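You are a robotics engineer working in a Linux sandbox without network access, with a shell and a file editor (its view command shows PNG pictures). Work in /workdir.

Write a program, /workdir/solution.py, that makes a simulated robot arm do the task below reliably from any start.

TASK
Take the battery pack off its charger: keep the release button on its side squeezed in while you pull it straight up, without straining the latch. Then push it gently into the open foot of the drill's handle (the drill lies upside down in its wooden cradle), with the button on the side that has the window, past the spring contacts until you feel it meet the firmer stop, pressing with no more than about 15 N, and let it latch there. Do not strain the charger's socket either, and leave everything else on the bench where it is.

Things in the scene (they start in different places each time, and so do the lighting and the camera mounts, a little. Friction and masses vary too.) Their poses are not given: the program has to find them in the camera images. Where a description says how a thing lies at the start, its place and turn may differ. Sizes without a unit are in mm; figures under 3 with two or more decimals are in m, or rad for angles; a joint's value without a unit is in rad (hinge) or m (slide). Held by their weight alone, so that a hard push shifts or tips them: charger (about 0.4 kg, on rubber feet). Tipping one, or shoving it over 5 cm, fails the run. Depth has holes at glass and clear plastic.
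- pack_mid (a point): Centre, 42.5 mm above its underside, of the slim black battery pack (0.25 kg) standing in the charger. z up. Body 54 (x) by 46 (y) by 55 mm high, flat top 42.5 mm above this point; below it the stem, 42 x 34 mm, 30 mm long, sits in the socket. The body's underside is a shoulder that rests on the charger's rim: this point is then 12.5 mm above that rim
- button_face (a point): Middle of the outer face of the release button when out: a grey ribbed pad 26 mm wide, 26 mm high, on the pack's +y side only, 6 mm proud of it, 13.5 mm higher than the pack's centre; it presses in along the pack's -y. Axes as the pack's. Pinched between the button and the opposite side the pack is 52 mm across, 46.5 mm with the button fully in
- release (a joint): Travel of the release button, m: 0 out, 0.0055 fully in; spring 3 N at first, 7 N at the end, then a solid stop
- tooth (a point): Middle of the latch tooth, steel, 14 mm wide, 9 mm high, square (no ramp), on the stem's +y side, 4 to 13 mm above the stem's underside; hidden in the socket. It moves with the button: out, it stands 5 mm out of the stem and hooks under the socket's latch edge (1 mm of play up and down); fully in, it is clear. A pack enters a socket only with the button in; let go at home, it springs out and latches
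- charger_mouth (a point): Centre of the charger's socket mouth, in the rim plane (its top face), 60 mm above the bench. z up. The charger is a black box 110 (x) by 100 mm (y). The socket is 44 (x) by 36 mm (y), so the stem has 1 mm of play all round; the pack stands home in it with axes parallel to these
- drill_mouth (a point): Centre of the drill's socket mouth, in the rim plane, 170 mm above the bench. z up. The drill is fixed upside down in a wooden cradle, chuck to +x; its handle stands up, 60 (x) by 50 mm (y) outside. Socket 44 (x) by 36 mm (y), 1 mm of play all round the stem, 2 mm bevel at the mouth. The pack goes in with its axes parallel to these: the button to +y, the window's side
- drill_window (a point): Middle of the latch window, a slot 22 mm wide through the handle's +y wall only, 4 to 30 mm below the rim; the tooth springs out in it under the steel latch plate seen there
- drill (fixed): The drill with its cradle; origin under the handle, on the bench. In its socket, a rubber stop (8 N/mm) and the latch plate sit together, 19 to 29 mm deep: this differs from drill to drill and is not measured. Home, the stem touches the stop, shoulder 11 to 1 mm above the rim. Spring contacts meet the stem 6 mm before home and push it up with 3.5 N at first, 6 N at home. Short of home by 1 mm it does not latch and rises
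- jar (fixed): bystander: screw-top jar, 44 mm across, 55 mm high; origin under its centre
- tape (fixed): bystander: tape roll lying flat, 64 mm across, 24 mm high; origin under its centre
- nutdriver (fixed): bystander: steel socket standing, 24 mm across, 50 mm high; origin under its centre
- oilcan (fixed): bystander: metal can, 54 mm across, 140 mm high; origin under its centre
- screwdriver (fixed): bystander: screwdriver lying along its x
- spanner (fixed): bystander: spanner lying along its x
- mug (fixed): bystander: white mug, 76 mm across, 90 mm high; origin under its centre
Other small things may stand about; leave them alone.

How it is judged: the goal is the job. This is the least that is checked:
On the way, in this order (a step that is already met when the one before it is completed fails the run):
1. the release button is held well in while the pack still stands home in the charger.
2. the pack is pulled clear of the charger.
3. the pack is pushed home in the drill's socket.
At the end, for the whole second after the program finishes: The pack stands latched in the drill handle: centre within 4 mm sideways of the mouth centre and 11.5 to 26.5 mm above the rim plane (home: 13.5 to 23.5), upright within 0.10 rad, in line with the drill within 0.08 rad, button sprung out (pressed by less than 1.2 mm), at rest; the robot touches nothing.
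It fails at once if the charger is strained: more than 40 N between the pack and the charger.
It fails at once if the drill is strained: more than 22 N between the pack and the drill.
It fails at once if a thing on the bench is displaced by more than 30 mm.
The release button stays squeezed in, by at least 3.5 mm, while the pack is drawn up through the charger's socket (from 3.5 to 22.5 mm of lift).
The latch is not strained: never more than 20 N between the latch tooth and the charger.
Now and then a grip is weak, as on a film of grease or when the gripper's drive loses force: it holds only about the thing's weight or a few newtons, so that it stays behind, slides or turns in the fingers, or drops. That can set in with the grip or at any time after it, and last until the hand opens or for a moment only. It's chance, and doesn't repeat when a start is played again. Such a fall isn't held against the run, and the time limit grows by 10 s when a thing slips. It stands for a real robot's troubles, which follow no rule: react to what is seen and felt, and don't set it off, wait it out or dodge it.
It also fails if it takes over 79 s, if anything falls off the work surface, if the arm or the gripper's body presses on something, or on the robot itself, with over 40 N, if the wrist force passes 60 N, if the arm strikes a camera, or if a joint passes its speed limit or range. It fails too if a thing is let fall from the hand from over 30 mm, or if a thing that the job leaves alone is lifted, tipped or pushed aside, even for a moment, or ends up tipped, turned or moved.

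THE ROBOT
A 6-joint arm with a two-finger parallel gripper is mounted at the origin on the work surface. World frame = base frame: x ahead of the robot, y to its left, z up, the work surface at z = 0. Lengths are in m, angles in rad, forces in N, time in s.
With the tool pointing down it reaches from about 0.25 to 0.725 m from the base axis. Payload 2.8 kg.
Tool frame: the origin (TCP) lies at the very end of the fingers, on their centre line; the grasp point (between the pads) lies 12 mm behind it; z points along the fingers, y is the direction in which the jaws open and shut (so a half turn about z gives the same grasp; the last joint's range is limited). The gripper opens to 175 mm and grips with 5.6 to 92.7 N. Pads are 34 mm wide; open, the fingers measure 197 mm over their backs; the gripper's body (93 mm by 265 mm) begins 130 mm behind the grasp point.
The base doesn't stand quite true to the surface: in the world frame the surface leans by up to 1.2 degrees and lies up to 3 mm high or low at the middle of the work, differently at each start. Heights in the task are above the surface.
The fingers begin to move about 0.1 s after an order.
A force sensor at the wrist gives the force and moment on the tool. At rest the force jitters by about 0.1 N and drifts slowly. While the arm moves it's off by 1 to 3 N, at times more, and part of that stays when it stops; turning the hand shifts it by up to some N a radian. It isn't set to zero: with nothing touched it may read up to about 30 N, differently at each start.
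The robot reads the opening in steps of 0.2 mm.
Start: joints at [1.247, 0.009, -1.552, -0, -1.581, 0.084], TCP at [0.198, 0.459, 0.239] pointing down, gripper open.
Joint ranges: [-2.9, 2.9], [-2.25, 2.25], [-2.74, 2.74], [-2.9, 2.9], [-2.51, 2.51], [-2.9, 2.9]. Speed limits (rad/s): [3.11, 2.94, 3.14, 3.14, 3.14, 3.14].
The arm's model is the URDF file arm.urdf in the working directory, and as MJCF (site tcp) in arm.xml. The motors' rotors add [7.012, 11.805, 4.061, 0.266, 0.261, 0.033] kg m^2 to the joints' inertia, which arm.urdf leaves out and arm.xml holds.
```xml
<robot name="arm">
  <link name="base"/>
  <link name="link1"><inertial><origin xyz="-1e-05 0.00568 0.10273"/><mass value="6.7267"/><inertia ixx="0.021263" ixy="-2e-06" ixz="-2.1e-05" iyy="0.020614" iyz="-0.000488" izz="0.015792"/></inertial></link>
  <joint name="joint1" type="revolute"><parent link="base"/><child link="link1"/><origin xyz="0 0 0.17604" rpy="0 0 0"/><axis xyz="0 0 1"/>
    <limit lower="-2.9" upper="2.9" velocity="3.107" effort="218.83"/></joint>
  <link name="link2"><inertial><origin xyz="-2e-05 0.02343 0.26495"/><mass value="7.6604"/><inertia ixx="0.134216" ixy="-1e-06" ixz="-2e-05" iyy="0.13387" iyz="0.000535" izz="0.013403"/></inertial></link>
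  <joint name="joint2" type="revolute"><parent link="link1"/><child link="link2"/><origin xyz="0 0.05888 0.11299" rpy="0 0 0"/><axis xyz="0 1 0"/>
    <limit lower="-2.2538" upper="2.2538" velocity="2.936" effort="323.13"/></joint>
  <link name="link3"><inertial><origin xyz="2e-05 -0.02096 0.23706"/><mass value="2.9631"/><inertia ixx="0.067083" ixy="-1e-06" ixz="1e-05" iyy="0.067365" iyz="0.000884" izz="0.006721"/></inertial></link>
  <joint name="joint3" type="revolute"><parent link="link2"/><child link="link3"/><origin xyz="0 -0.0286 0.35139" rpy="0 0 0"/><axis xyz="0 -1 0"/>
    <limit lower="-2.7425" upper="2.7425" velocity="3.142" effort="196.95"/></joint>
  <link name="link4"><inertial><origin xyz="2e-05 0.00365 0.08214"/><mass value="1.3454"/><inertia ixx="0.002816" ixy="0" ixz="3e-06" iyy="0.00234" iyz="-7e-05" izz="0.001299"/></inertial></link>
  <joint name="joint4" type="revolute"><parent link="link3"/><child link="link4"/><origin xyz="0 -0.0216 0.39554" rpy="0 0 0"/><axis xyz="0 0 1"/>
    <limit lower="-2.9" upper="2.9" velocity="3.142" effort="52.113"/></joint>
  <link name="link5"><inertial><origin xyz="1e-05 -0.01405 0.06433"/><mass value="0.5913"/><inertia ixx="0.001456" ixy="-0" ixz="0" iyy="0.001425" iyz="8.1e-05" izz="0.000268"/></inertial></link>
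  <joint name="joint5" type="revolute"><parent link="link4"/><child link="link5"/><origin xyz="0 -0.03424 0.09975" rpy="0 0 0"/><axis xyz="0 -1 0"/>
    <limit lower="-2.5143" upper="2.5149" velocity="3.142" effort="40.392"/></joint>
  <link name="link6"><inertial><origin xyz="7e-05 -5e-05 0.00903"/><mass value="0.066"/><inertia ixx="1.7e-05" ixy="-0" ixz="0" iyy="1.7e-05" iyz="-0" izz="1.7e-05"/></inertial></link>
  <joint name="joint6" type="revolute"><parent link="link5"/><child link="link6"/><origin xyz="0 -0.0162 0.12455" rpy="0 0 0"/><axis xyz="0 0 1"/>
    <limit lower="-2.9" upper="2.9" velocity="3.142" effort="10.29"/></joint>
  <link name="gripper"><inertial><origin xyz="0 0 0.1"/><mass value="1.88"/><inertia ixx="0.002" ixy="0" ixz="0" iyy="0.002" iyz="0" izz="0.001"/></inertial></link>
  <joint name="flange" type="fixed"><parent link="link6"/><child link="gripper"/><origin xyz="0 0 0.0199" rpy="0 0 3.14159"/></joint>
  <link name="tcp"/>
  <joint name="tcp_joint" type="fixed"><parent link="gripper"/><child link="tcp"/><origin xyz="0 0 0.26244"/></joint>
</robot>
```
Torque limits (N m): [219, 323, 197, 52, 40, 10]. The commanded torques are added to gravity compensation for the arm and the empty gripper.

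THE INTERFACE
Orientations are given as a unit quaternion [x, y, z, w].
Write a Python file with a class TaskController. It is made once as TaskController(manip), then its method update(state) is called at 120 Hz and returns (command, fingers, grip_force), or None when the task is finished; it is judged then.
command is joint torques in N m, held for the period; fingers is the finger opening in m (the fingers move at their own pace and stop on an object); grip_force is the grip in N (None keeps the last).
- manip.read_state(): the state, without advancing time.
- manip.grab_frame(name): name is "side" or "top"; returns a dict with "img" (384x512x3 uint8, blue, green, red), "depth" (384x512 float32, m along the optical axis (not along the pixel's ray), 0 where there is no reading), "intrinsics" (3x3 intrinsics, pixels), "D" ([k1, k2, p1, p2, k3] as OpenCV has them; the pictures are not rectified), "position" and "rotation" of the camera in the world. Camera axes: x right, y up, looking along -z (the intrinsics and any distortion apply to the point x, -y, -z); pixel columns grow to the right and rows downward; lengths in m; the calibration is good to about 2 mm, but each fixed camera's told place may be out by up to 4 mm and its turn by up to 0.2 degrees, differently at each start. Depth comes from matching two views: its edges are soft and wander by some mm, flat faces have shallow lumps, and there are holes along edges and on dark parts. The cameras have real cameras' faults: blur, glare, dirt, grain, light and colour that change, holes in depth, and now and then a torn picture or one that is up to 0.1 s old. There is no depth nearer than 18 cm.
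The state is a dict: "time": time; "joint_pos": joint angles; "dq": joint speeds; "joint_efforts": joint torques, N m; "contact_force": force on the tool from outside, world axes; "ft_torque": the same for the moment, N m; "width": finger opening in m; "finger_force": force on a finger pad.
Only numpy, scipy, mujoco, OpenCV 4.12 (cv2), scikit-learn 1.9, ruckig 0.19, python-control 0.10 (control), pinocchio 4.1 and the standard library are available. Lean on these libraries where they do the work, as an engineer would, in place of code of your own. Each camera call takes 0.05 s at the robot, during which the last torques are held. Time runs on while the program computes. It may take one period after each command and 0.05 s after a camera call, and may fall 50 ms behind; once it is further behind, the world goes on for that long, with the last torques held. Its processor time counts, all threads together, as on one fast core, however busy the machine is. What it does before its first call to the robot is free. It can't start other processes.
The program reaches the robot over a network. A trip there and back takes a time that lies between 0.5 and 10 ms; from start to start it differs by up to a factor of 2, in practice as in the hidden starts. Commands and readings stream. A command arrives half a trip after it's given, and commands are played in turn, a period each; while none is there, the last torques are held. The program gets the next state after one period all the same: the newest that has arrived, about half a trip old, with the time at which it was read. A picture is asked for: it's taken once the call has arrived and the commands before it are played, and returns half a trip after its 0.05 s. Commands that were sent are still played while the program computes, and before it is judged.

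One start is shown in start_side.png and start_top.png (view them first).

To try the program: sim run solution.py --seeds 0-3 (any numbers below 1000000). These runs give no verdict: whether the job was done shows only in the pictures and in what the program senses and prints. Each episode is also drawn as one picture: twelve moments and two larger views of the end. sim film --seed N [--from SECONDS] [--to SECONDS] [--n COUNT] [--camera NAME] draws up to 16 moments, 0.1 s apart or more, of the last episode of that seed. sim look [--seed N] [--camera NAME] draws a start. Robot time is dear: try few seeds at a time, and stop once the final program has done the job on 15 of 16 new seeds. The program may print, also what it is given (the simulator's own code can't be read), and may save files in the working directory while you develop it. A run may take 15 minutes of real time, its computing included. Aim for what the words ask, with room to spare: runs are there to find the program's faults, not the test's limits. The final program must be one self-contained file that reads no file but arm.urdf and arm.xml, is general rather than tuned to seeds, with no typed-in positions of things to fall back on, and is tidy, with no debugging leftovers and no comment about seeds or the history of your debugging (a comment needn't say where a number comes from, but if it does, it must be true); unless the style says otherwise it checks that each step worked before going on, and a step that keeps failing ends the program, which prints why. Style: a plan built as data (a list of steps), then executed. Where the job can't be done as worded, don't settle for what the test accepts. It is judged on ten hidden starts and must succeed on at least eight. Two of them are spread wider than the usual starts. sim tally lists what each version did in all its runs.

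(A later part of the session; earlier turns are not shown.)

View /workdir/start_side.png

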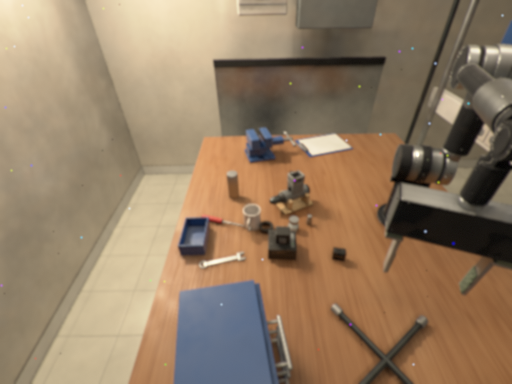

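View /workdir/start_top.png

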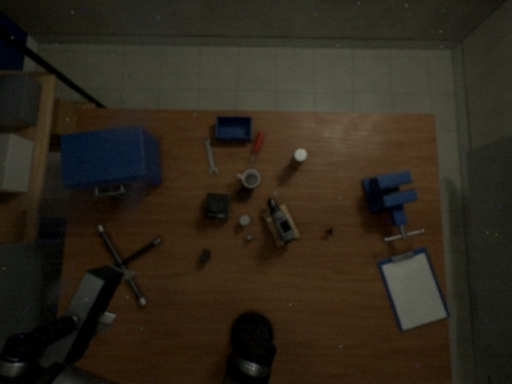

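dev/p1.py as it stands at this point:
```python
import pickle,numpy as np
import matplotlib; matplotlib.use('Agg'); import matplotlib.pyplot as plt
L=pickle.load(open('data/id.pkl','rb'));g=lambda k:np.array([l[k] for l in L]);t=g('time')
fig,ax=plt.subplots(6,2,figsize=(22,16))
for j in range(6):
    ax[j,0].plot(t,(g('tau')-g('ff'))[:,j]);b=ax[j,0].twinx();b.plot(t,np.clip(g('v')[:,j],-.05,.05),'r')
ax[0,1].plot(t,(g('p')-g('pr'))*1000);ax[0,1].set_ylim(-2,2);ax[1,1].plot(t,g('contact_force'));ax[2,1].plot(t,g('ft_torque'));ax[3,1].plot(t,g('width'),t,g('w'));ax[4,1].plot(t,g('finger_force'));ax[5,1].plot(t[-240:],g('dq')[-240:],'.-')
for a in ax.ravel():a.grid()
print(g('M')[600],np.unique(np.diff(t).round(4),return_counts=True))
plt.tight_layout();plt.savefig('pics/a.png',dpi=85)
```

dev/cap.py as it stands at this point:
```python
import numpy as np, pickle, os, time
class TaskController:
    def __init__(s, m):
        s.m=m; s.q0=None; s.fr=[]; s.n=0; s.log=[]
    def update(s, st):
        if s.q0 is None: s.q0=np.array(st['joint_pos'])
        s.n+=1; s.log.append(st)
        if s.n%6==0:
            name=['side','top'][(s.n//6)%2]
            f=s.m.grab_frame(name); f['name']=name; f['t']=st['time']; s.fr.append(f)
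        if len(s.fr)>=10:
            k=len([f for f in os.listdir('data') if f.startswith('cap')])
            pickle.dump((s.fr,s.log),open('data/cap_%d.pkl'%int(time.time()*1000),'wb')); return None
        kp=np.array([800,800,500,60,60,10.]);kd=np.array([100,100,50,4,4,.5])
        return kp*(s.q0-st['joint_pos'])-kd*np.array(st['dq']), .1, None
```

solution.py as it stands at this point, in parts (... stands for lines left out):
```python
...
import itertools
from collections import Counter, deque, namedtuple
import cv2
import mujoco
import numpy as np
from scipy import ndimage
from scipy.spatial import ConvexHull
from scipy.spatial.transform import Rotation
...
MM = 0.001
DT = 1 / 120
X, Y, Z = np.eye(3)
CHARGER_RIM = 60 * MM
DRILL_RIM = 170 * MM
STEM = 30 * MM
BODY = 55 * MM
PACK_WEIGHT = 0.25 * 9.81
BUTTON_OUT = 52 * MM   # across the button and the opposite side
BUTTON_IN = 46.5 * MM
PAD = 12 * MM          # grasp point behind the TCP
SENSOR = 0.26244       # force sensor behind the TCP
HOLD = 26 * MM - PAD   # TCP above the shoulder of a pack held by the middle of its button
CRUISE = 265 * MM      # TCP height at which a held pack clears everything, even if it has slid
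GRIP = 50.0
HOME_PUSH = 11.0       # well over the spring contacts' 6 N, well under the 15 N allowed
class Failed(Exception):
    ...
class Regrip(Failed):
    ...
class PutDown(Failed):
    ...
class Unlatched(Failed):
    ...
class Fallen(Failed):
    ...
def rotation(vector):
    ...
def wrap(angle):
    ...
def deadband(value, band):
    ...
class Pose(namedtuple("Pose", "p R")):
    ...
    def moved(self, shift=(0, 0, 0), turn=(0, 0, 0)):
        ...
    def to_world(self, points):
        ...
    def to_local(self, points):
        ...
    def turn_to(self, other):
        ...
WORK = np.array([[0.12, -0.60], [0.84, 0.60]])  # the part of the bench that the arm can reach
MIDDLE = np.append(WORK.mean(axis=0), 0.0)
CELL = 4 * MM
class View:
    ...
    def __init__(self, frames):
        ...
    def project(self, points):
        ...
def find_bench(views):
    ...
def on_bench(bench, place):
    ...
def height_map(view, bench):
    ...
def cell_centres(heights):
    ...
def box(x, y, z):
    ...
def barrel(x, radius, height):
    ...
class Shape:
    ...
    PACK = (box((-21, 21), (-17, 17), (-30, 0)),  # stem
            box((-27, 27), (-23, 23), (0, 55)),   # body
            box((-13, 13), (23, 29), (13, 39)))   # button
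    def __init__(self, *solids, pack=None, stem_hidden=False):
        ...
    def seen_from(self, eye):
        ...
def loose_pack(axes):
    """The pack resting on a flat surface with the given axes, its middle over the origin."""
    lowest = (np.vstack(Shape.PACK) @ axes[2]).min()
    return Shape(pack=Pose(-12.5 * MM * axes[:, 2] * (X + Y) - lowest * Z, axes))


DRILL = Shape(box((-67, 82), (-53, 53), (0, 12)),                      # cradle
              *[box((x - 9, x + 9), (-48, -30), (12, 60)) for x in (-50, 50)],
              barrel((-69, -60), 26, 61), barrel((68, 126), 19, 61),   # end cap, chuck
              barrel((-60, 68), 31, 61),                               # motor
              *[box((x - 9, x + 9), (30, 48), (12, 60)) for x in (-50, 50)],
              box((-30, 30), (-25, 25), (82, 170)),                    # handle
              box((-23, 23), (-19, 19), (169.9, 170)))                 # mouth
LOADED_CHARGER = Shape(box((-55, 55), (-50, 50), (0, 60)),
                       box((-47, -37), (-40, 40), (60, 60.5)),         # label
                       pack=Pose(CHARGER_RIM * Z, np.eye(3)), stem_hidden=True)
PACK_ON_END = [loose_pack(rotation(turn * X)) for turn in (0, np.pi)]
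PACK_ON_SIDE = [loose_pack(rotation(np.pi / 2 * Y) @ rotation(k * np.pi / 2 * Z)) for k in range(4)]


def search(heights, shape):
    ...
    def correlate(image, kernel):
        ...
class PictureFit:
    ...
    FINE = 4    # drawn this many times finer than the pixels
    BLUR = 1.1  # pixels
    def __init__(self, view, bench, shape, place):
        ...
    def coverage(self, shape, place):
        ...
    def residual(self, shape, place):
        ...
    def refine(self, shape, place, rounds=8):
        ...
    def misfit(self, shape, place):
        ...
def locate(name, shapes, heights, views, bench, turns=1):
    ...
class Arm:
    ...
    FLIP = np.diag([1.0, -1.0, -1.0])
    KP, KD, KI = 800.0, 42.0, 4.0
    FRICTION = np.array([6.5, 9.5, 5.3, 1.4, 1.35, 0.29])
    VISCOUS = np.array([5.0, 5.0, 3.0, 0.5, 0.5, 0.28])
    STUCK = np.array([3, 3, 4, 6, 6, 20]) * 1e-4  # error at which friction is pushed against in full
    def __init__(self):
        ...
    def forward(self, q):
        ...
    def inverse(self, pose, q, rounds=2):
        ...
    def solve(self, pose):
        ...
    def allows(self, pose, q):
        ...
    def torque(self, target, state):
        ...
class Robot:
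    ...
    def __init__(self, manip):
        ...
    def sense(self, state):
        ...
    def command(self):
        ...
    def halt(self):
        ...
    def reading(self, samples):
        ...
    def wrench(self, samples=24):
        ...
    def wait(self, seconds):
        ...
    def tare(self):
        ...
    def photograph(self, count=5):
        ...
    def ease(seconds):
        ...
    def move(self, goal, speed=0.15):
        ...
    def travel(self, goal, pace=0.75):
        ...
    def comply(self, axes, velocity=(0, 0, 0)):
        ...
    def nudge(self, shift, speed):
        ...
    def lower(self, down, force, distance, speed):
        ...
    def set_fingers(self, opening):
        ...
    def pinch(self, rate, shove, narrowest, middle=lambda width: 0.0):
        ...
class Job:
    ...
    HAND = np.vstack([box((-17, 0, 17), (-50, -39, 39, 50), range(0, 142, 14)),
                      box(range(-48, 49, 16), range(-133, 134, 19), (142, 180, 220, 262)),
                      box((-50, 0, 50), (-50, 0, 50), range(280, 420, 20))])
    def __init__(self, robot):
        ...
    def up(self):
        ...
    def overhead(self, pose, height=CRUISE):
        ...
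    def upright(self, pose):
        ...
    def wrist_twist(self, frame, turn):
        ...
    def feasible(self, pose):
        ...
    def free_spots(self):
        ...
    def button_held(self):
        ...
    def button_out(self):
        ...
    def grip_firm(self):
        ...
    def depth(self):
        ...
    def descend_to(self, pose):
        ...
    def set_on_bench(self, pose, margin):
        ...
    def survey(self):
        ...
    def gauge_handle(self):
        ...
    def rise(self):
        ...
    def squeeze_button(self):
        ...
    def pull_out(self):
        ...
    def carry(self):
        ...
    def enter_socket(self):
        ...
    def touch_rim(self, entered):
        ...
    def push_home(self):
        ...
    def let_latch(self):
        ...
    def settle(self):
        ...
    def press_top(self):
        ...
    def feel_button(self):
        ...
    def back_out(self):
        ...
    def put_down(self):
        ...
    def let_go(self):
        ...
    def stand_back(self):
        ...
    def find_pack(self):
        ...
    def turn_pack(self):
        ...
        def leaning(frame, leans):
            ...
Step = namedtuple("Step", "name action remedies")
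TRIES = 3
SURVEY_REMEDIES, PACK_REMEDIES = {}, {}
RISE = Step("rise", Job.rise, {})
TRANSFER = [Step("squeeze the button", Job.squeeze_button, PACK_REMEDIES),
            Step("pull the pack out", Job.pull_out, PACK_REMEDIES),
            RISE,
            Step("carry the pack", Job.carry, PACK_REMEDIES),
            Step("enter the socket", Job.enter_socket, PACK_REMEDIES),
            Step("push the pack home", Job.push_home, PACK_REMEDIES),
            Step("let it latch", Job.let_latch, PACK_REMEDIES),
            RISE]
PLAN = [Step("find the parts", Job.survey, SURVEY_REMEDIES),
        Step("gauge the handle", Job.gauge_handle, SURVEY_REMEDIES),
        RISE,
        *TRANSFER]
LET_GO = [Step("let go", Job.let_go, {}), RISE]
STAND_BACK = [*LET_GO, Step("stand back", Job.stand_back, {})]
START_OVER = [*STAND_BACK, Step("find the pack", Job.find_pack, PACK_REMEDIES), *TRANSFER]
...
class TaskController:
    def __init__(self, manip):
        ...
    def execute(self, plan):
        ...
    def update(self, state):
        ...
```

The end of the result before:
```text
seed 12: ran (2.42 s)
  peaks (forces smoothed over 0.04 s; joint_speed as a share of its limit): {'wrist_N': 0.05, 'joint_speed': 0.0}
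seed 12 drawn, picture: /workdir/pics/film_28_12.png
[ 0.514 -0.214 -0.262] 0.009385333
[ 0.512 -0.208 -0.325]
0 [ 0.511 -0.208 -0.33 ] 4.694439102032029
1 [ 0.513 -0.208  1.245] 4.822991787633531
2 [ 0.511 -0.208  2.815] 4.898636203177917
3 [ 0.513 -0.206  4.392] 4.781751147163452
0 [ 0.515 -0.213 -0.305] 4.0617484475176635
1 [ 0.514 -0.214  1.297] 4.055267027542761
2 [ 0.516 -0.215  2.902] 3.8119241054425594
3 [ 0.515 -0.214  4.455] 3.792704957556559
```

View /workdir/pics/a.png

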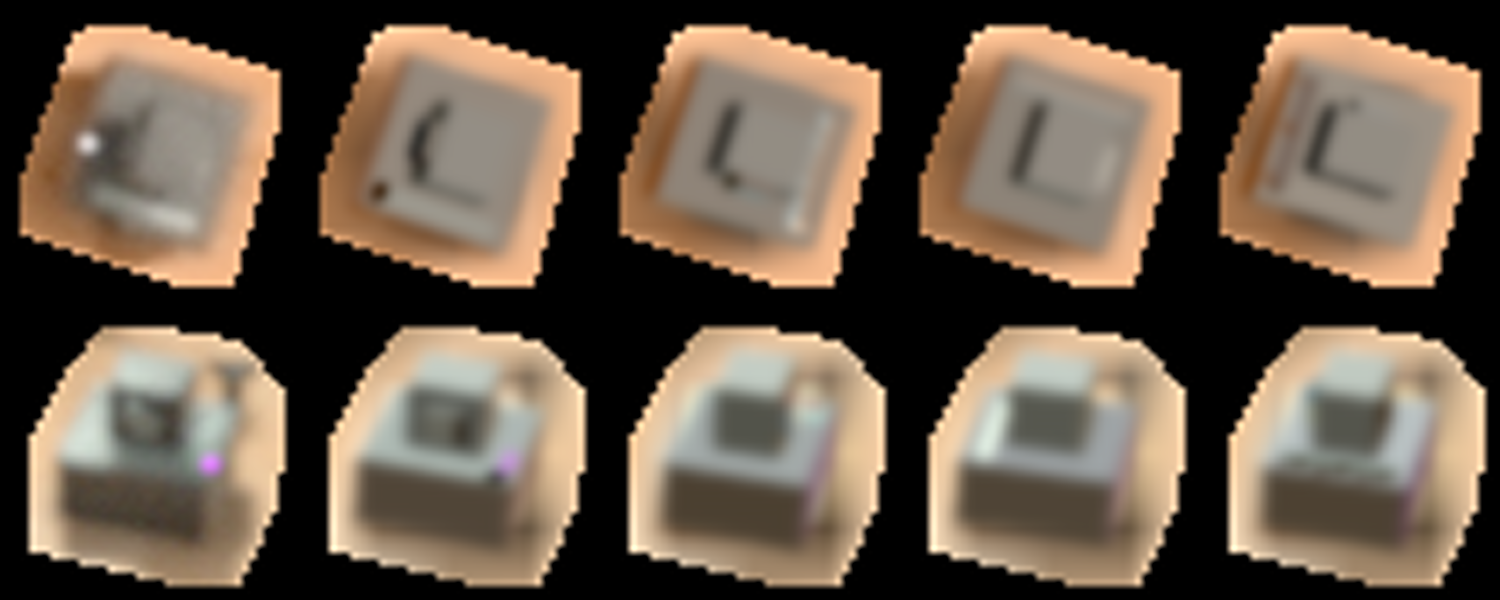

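```bash
cd /workdir; sed -i "s/int(time.time()\*1000)/int(abs(s.fr[0]['position'][0]*1e7)%1e6)/" dev/cap.py; sim run dev/cap.py --seeds 100-129 | tail -1; rm pics/film_*_1[012][0-9].png; cat > dev/prep.py <<'E'
import sys,pickle,glob,time; sys.path.insert(0,'.')
from solution import *
np.set_printoptions(precision=3,suppress=True,linewidth=150)
out=[];tiles=[]
for p in sorted(glob.glob('data/run*')+glob.glob('data/cap*')+glob.glob('data/old/cap*')):
    fr,L=pickle.load(open(p,'rb'));fr=fr[:10]
    V=[View([f for f in fr if f['name']==n]) for n in('top','side')]
    b=find_bench(V);H=height_map(V[0],b);S=LOADED_CHARGER
    p0,m=search(H,S);d0,md=search(H,DRILL)
    pl=PictureFit(V[0],b,S,p0).refine(S,p0);d=PictureFit(V[0],b,DRILL,d0).refine(DRILL,d0)
    pl[2]=(pl[2]+np.pi/4)%(np.pi/2)-np.pi/4
    print(len(out),p[-10:-4],pl,(pl-p0)[:2],'%.3f'%m,d,d-d0,'%.3f'%md)
    out.append((V,b,H,pl,d))
    t=[]
    for v in V:
        c=v.project(on_bench(b,pl).to_world(np.array([[0,0,.06]])))[0].astype(int)
        im=v.image[c[1]-26:c[1]+26,c[0]-26:c[0]+26];t.append(cv2.resize((im/im.max())**.7*255,(156,156),interpolation=cv2.INTER_CUBIC))
    t=np.clip(np.hstack(t),0,255).astype(np.uint8);cv2.putText(t,str(len(out)-1),(2,14),0,.5,(255,0,0),2);tiles.append(t)
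pickle.dump(out,open('data/prep.pkl','wb'))
while len(tiles)%6:tiles.append(tiles[0]*0)
cv2.imwrite('pics/a.png',np.vstack([np.hstack(tiles[i:i+6]) for i in range(0,len(tiles),6)]))
E
OMP_NUM_THREADS=1 python dev/prep.py
```

View /workdir/pics/a.png

```text
30 run
0 129968 [ 0.516 -0.142 -0.09 ] [0.002 0.004] 0.011 [0.486 0.249 0.35 ] [-0.    -0.009  0.089] 0.021
1 343780 [ 0.512 -0.208 -0.325] [-0.002  0.006] 0.009 [ 0.444  0.181 -0.394] [ 0.002 -0.005  0.129] 0.021
2 239097 [ 0.465 -0.163  0.242] [0.003 0.003] 0.008 [0.619 0.318 0.091] [-0.003 -0.008  0.091] 0.027
3 _29054 [ 0.573  0.226 -0.455] [-0.001 -0.004] 0.014 [ 0.482 -0.188  0.397] [-0.004  0.002 -0.127] 0.017
4 _37042 [0.5   0.106 0.148] [ 0.002 -0.004] 0.010 [ 0.608 -0.165  0.486] [-0.006  0.001 -0.038] 0.018
5 521072 [ 0.53   0.206 -0.494] [-0.004 -0.008] 0.014 [ 0.473 -0.222 -0.228] [-0.001  0.004  0.034] 0.016
6 542009 [ 0.549 -0.241  0.105] [-0.001  0.005] 0.012 [ 0.588  0.302 -0.134] [-0.006 -0.008  0.128] 0.027
7 544075 [ 0.452 -0.267 -0.044] [-0.002  0.007] 0.009 [ 0.606  0.1   -0.306] [-0.004 -0.002 -0.044] 0.019
8 548566 [ 0.595 -0.126  0.017] [-0.003  0.004] 0.010 [0.652 0.268 0.203] [-0.002 -0.006 -0.059] 0.024
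9 631175 [ 0.628  0.228 -0.294] [-0.002 -0.006] 0.012 [ 0.474 -0.087  0.357] [-0.     0.003  0.095] 0.018
10 632472 [ 0.452  0.249 -0.303] [-0.002 -0.005] 0.011 [ 0.447 -0.148 -0.434] [-0.003  0.002  0.089] 0.019
11 666416 [ 0.655  0.196 -0.163] [-0.007 -0.002] 0.013 [ 0.573 -0.203  0.395] [-0.001  0.003  0.133] 0.021
12 683596 [ 0.628 -0.322 -0.187] [-0.002  0.004] 0.013 [0.588 0.309 0.01 ] [-0.006 -0.009  0.01 ] 0.024
13 700371 [0.489 0.212 0.391] [-0.001 -0.006] 0.012 [ 0.396 -0.217  0.317] [0.002 0.005 0.055] 0.015
14 703030 [ 0.453  0.246 -0.199] [ 0.003 -0.004] 0.015 [ 0.489 -0.192  0.063] [-0.001  0.002  0.063] 0.017
15 717519 [ 0.474 -0.344  0.346] [0.004 0.006] 0.012 [0.493 0.304 0.174] [-0.001 -0.002 -0.088] 0.027
16 724676 [ 0.541 -0.177  0.289] [-0.005  0.001] 0.010 [ 0.622  0.301 -0.089] [-0.004 -0.005 -0.089] 0.023
17 724821 [ 0.551 -0.135 -0.289] [ 0.001 -0.001] 0.009 [0.477 0.144 0.427] [-0.001 -0.002 -0.097] 0.018
18 748125 [0.474 0.191 0.226] [-0.    -0.003] 0.012 [ 0.454 -0.152  0.474] [-0.004  0.002 -0.05 ] 0.015
19 773648 [ 0.569 -0.231  0.418] [-0.001  0.003] 0.013 [ 0.426  0.138 -0.143] [-0.    -0.004  0.119] 0.020
20 774922 [0.44  0.269 0.46 ] [-0.002 -0.005] 0.013 [ 0.543 -0.344  0.454] [-0.003  0.006 -0.069] 0.021
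21 777936 [0.41  0.129 0.119] [ 0.    -0.005] 0.012 [ 0.567 -0.185 -0.327] [-0.003  0.005 -0.066] 0.017
22 778578 [ 0.58   0.268 -0.018] [-0.002 -0.006] 0.013 [ 0.585 -0.338  0.033] [-0.001  0.004  0.033] 0.024
23 785947 [0.425 0.298 0.07 ] [-0.001 -0.004] 0.014 [ 0.479 -0.245 -0.126] [-0.003  0.001  0.136] 0.019
24 _79005 [ 0.544  0.133 -0.366] [-0.002 -0.005] 0.010 [ 0.561 -0.116 -0.088] [-0.005  0.006 -0.088] 0.015
25 874416 [ 0.528 -0.212  0.213] [-0.002  0.002] 0.010 [0.494 0.103 0.021] [-0.    -0.003  0.021] 0.019
26 876930 [ 0.514  0.212 -0.149] [-0.    -0.006] 0.012 [ 0.506 -0.214 -0.093] [-0.004  0.004 -0.093] 0.020
27 910819 [ 0.49  -0.18  -0.324] [0.    0.006] 0.011 [ 0.484  0.048 -0.235] [-0.002 -0.002  0.027] 0.014
28 932533 [0.425 0.299 0.452] [-0.001 -0.007] 0.011 [ 0.46  -0.108  0.023] [-0.002  0.002  0.023] 0.016
29 940820 [ 0.463  0.235 -0.351] [-0.003 -0.007] 0.012 [ 0.544 -0.325 -0.477] [-0.002  0.005  0.047] 0.021
30 979271 [0.664 0.071 0.164] [-0.006 -0.003] 0.012 [ 0.511 -0.254 -0.163] [0.001 0.004 0.099] 0.020
31 512969 [ 0.562 -0.237  0.084] [-0.008  0.005] 0.011 [ 0.396  0.225 -0.334] [ 0.002 -0.005 -0.072] 0.021
32 513138 [ 0.491  0.28  -0.404] [ 0.001 -0.006] 0.013 [ 0.507 -0.069 -0.451] [-0.003  0.001  0.073] 0.017
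33 513398 [ 0.556 -0.288  0.45 ] [-0.002  0.006] 0.010 [ 0.56   0.32  -0.084] [-0.002 -0.002 -0.084] 0.024
34 513684 [ 0.438  0.266 -0.492] [ 0.    -0.004] 0.014 [ 0.491 -0.075  0.214] [-0.003  0.003 -0.048] 0.013
35 _01367 [0.491 0.192 0.291] [ 0.001 -0.002] 0.011 [ 0.557 -0.203 -0.132] [-0.001  0.003 -0.132] 0.019
36 _12016 [ 0.587 -0.056 -0.254] [-0.003 -0.002] 0.008 [ 0.531  0.185 -0.512] [-0.003 -0.005  0.012] 0.018
37 _16249 [ 0.585  0.147 -0.328] [-0.001 -0.007] 0.010 [ 0.429 -0.298  0.322] [-0.001  0.004  0.061] 0.021
38 _18766 [ 0.462  0.256 -0.116] [-0.    -0.006] 0.014 [ 0.448 -0.145 -0.19 ] [-0.002  0.005  0.072] 0.017
39 _50032 [ 0.501 -0.084 -0.258] [-0.005 -0.002] 0.009 [0.558 0.134 0.304] [ 0.    -0.004  0.043] 0.020
40 _60153 [ 0.525  0.095 -0.484] [-0.001 -0.003] 0.009 [ 0.562 -0.143 -0.365] [-0.004  0.007 -0.104] 0.017
41 _60713 [ 0.562 -0.236  0.078] [-0.004  0.006] 0.010 [ 0.396  0.225 -0.336] [ 0.002 -0.005 -0.074] 0.022
42 _63814 [ 0.625  0.247 -0.446] [-0.005 -0.007] 0.012 [ 0.612 -0.253 -0.173] [-0.002  0.001  0.089] 0.021
43 _67223 [ 0.491  0.28  -0.407] [ 0.001 -0.006] 0.014 [ 0.506 -0.069 -0.452] [0.    0.001 0.072] 0.015
44 _73407 [ 0.558 -0.245 -0.212] [0.    0.001] 0.011 [ 0.527  0.336 -0.462] [-0.003 -0.006  0.062] 0.023
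45 _78562 [ 0.439  0.266 -0.486] [ 0.001 -0.004] 0.014 [ 0.491 -0.075  0.214] [-0.003  0.003 -0.048] 0.014
46 _79380 [ 0.574  0.284 -0.418] [-0.    -0.006] 0.014 [ 0.5   -0.248 -0.322] [-0.002  0.006 -0.06 ] 0.019
47 _81788 [ 0.575 -0.151  0.347] [-0.003  0.003] 0.009 [0.633 0.178 0.228] [-0.005 -0.004 -0.033] 0.018
48 _83344 [ 0.558 -0.29   0.443] [-0.  0.] 0.010 [ 0.56   0.32  -0.082] [-0.002 -0.002 -0.082] 0.026
49 _88346 [ 0.57  -0.223  0.293] [-0.004 -0.001] 0.013 [0.496 0.242 0.415] [-0.002 -0.004 -0.108] 0.021
```

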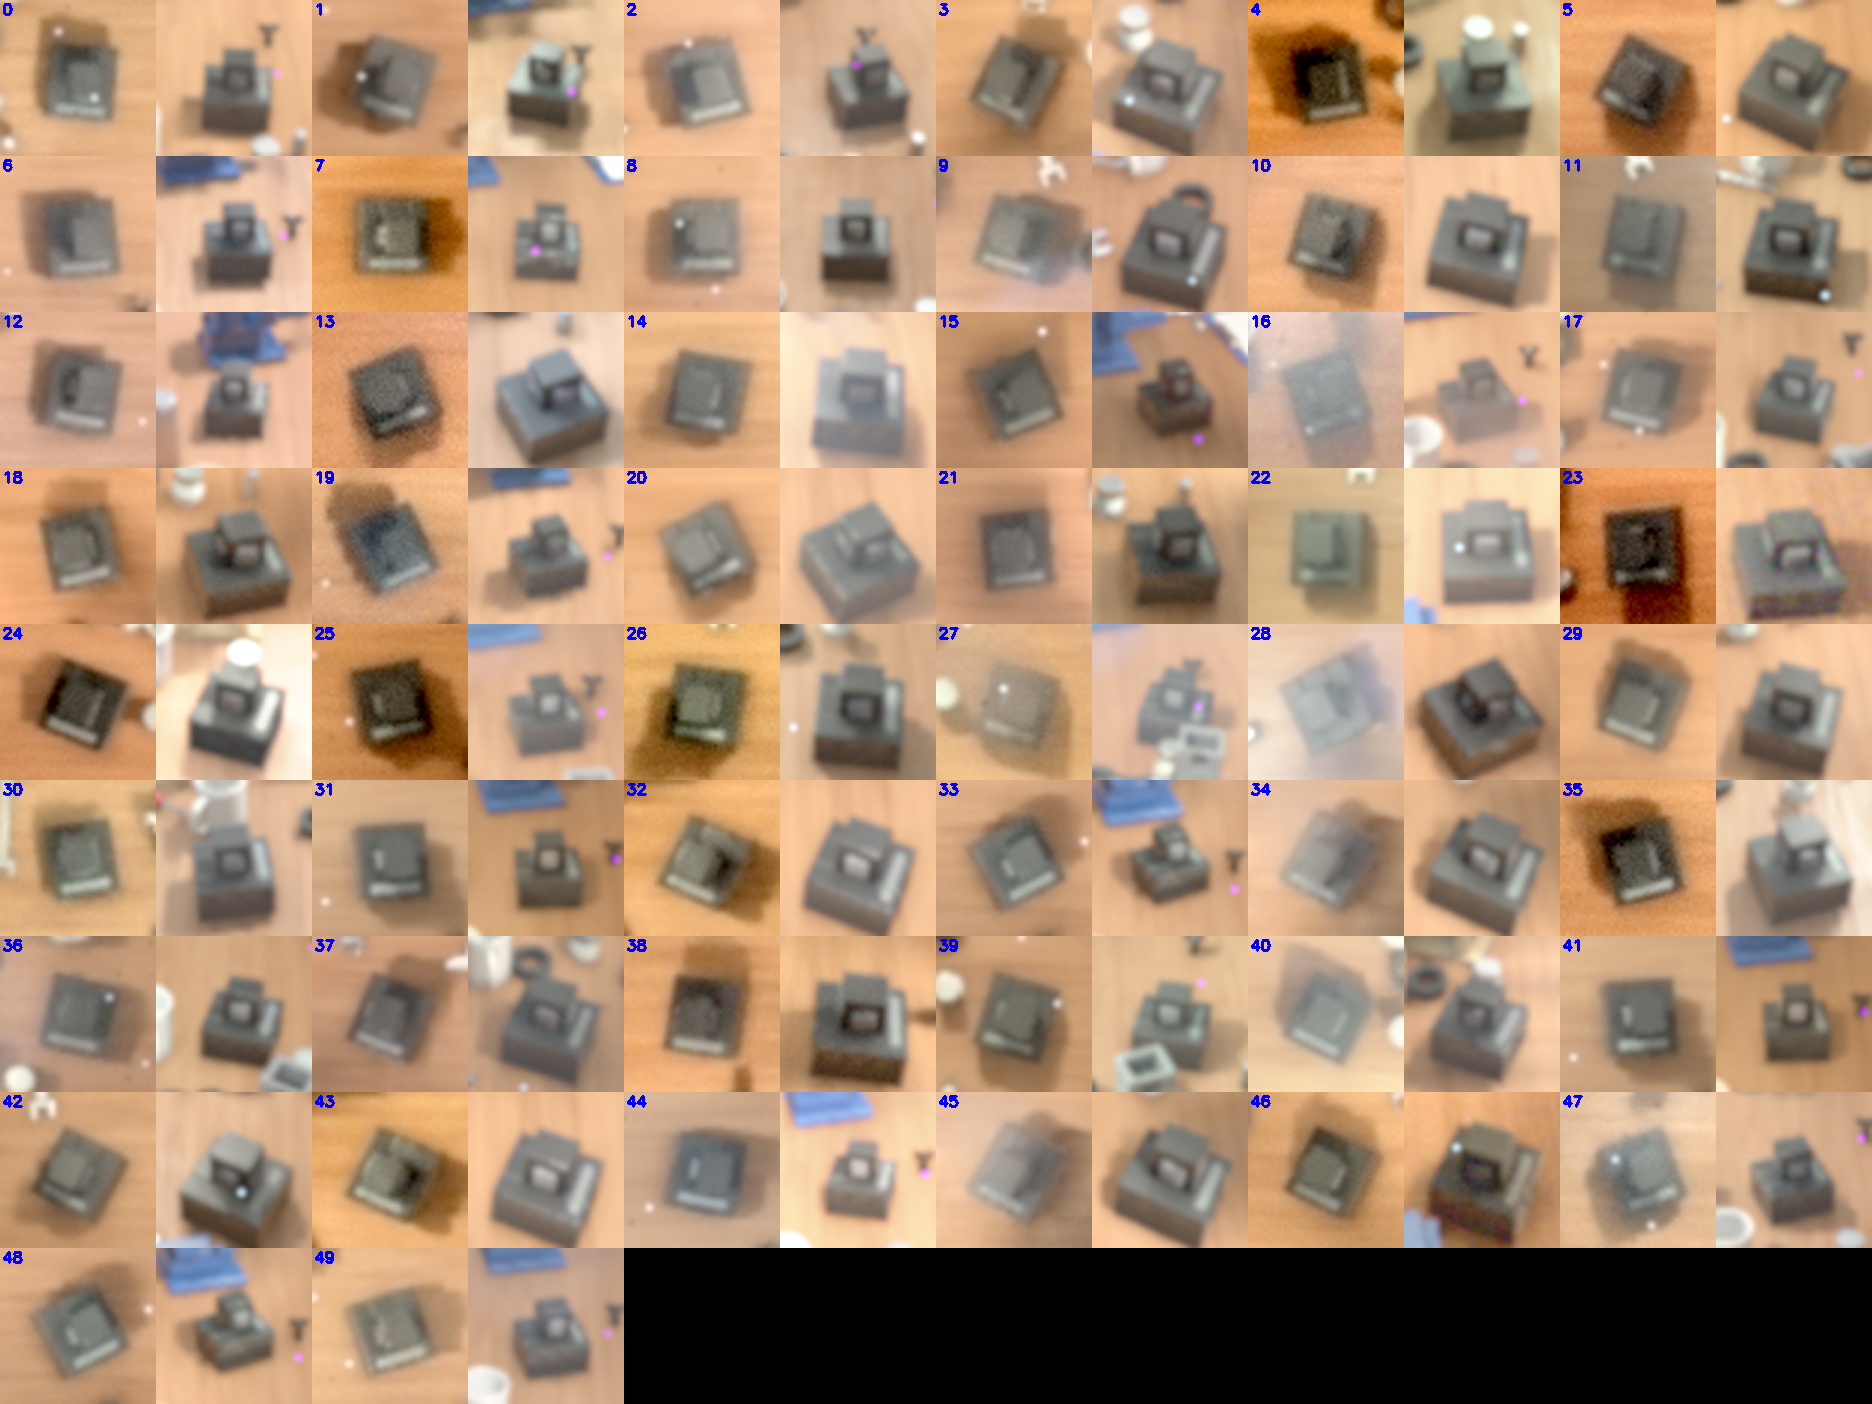

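```bash
cd /workdir; cat > dev/v7.py <<'E'
import sys,pickle,glob,time; sys.path.insert(0,'.')
from solution import *
np.set_printoptions(precision=2,suppress=True,linewidth=170)
S=LOADED_CHARGER
def irls(f,S,pl,shade,it=3):
    cover=f.coverage(S,pl);A=np.hstack([cover[:,1:],cover[:,:1]*f.backdrop]+([(1-cover[:,:1])*f.backdrop] if shade else []))
    w=np.ones((len(A),1))
    for _ in range(it):
        e=f.colours-A@np.linalg.solve(A.T@(A*w)+1e-2*np.eye(A.shape[1]),(A*w).T@f.colours)
        sq=(e**2).mean(1,keepdims=True);w=1/(1+sq/9)
    return np.mean(np.log1p(sq/9))
def ridge(v,b,pl):
    g=np.log(v.image.mean(2)+5);F=on_bench(b,pl)
    s=lambda P:ndimage.map_coordinates(g,v.project(F.to_world(P)).T[::-1],order=3,prefilter=False)
    ys=range(-36,37,6)
    return np.median(s(box((-42,),ys,(60,)))-s(box((-30,),ys,(60,))))
R=[]
for i,(V,b,H,pl,d) in enumerate(pickle.load(open('data/prep.pkl','rb'))):
    r=np.zeros((4,2,4))
    for j,v in enumerate(V):
        f=PictureFit(v,b,S,pl)
        for k in range(4):
            q=f.refine(S,pl+k*np.pi/2*Z,4)
            r[:,j,k]=np.log(np.mean(f.residual(S,q)**2)),irls(f,S,q,0),irls(f,S,q,1),-ridge(v,b,q)
    R.append(r-r[...,:1])
R=np.array(R)
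for m,n in enumerate(['mse','irls','irls+shade','ridge']):
    for nm,x in(('top',R[:,m,0]),('side',R[:,m,1]),('sum',R[:,m].sum(1))):
        x=x[:,1:].min(1);o=np.argsort(x)[:6];print(n,nm,x[o],o,'median %.2f'%np.median(x))
E
OMP_NUM_THREADS=1 python dev/v7.py
```

```text
mse top [-0.18 -0.15 -0.15 -0.13 -0.06 -0.06] [22 27 11 28 20 47] median 0.38
mse side [-0.27 -0.21 -0.16 -0.01  0.02  0.08] [ 1 42 16  2 47 28] median 0.44
mse sum [-0.18 -0.18 -0.06 -0.06  0.01  0.05] [ 1 42 16 28 27 47] median 0.99
irls top [-0.15 -0.11 -0.1  -0.09 -0.05 -0.05] [42 22 27 20 16 39] median 0.13
irls side [-0.13 -0.04 -0.    0.02  0.02  0.03] [ 1 16 42 23 28  5] median 0.15
irls sum [-0.15 -0.09 -0.08 -0.01 -0.01 -0.  ] [42  1 16 27 47 20] median 0.30
irls+shade top [-0.05 -0.05 -0.04 -0.02 -0.02 -0.01] [20 28 42 22 11 13] median 0.12
irls+shade side [-0.03  0.02  0.03  0.04  0.05  0.07] [16  1 42 28 23 15] median 0.14
irls+shade sum [-0.01 -0.    0.01  0.06  0.07  0.08] [42 28 16 20 23  1] median 0.30
ridge top [-0.12 -0.04 -0.02  0.    0.01  0.02] [23 16 39 25 11 28] median 0.18
ridge side [-0.25 -0.23 -0.12 -0.07 -0.06 -0.05] [28  1 23 20 24 12] median 0.14
ridge sum [-0.24 -0.23 -0.04  0.    0.03  0.03] [23 28  1 16 39 11] median 0.34
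```

```bash
cd /workdir; cat > dev/v8.py <<'E'
import sys,pickle,glob,time; sys.path.insert(0,'.')
from solution import *
import matplotlib; matplotlib.use('Agg'); import matplotlib.pyplot as plt
S=LOADED_CHARGER;A=[[],[],[]];D=pickle.load(open('data/prep.pkl','rb'))
g=np.stack(np.meshgrid(np.arange(-70,71),np.arange(-70,71)),-1).reshape(-1,2)/1000
sc=np.zeros((len(D),2,5,4))
for i,(V,b,H,pl,d) in enumerate(D):
    for j,v in enumerate(V):
        f=PictureFit(v,b,S,pl);q=f.refine(S,pl);F=on_bench(b,q);G=np.log(v.image.mean(2)+5)
        s=lambda P:ndimage.map_coordinates(G,v.project(F.to_world(P)).T[::-1],order=1)
        x=s(np.c_[g,np.full(len(g),.06)]).reshape(141,141);A[j].append(x-np.median(x[30:110,30:110]))
        if j: x=s(np.c_[g[:,0],np.full(len(g),.029),g[:,1]+.07]).reshape(141,141);A[2].append(x-np.median(x[30:110,30:110]))
fig,ax=plt.subplots(2,3,figsize=(20,12))
for j in range(3):
    m=np.median(A[j],0);ax[0,j].imshow(m,origin='lower',extent=(-70,70,-70,70),cmap='gray',vmax=.6);
    for a in A[j][:50]: ax[1,j].plot(range(-70,71),np.median(a[45:95] if j<2 else a[78:94],0),lw=.5)
    ax[1,j].grid()
plt.tight_layout();plt.savefig('pics/a.png',dpi=80)
E
OMP_NUM_THREADS=1 python dev/v8.py
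```

View /workdir/pics/a.png

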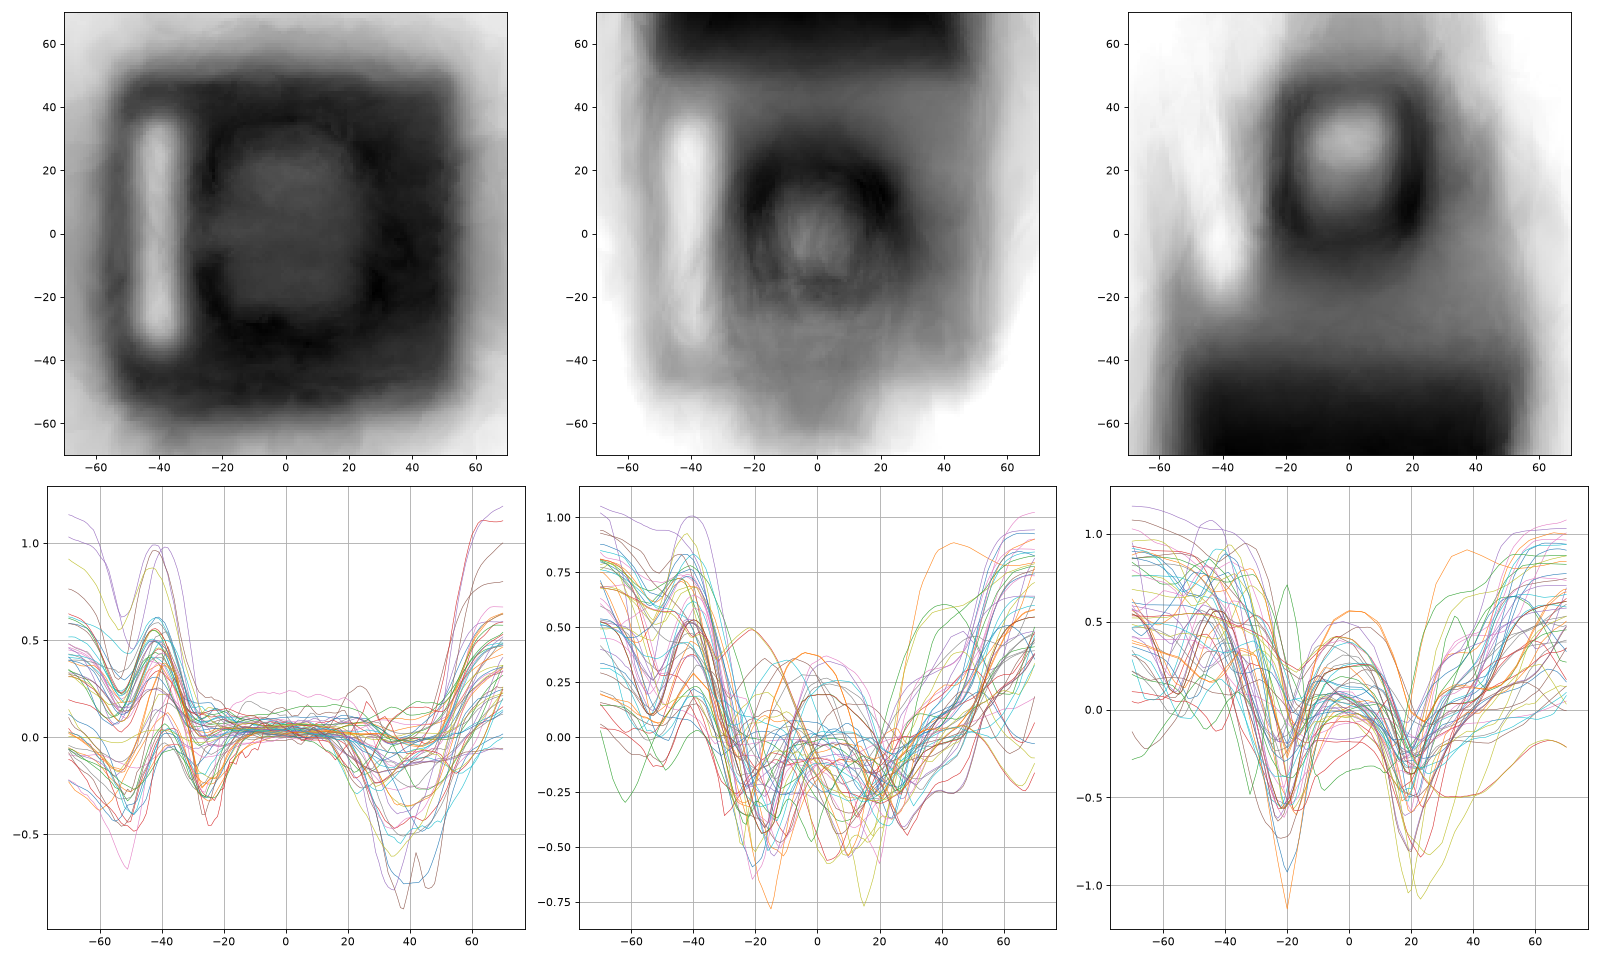

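```bash
cd /workdir; sed -i 's/box((-47, -37), (-40, 40), (60, 60.5)), /box((-48, -34), (-38, 38), (60, 60.5)), /' solution.py; cat > dev/v7.py <<'E'
import sys,pickle,glob,time; sys.path.insert(0,'.')
from solution import *
np.set_printoptions(precision=2,suppress=True,linewidth=170)
S=LOADED_CHARGER
def ridge(v,F,mid,a,c):
    g=np.log(v.image.mean(2)+5)
    s=lambda P:ndimage.map_coordinates(g,v.project(F.to_world(P)).T[::-1],order=1)
    return np.median(s(mid)-np.maximum(s(a),s(c)))
R=[]
for i,(V,b,H,pl,d) in enumerate(pickle.load(open('data/prep.pkl','rb'))):
    r=np.zeros((3,2,4))
    for j,v in enumerate(V):
        f=PictureFit(v,b,S,pl)
        for k in range(4):
            q=f.refine(S,pl+k*np.pi/2*Z,4);F=on_bench(b,q);ys=range(-32,33,4);zs=range(80,97,4)
            e=F.to_local(v.camera.p);e/=np.linalg.norm(e)
            r[:,j,k]=(-np.log(np.mean(f.residual(S,q)**2)),ridge(v,F,box((-41,),ys,(60,)),box((-52,),ys,(60,)),box((-30,),ys,(60,))),
               ridge(v,F,box((0,),(29,),zs),box((-21,),(23,),zs),box((21,),(23,),zs)) if e[1]>.3 else 0)
    R.append(r)
R=np.array(R)
def rep(n,x):
    x=x[:,0]-x[:,1:].max(1);o=np.argsort(x)[:7];print(n,x[o],o,'median %.2f'%np.median(x))
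P=np.maximum(R,0)
for m,n in enumerate(['mse','label','button']):
    for nm,x in(('top',R[:,m,0]),('side',R[:,m,1]),('sum',R[:,m].sum(1))): rep(n+' '+nm,x)
rep('marks',R[:,1:].sum((1,2)));rep('marks+',P[:,1:].sum((1,2)))
rep('all',P[:,1:].sum((1,2))+.2*R[:,0].sum(1))
print(np.median(R[:,1:],0))
E
OMP_NUM_THREADS=1 python dev/v7.py
```

```text
mse top [-0.19 -0.16 -0.15 -0.13 -0.11 -0.07 -0.06] [22 11 27 10 28 20 16] median 0.36
mse side [-0.29 -0.21 -0.13 -0.07  0.07  0.1   0.11] [ 1 42 16  2  7 28 27] median 0.45
mse sum [-0.25 -0.13 -0.11 -0.01 -0.    0.13  0.15] [42  1 16 28 27 22 39] median 0.93
label top [0.04 0.06 0.07 0.08 0.09 0.12 0.14] [16 28 11 22 23 34 45] median 0.34
label side [-0.2  -0.19 -0.18 -0.17 -0.12 -0.11 -0.11] [13 16  4 15 19  2 48] median 0.15
label sum [-0.14 -0.04  0.05  0.09  0.18  0.22  0.23] [16 28  2 19 23 22 15] median 0.56
button top [0. 0. 0. 0. 0. 0. 0.] [0 1 2 3 4 5 6] median 0.00
button side [-0.32 -0.26 -0.14 -0.12 -0.11 -0.11 -0.1 ] [42 28 35  4 19  2 23] median 0.25
button sum [-0.32 -0.26 -0.14 -0.12 -0.11 -0.11 -0.1 ] [42 28 35  4 19  2 23] median 0.25
marks [-0.2  -0.14 -0.06  0.08  0.11  0.25  0.27] [16 28  2 23 19 42 20] median 0.82
marks+ [-0.21 -0.01  0.02  0.11  0.11  0.12  0.18] [28 16 23  2 20 19 13] median 0.67
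all [-0.02  0.05  0.18  0.2   0.25  0.31  0.33] [16 28 23 20  2 13 47] median 0.93
[[[ 0.26 -0.19 -0.11 -0.21]
  [ 0.17 -0.08 -0.16  0.  ]]

 [[ 0.    0.    0.    0.  ]
  [ 0.25  0.    0.    0.  ]]]
```

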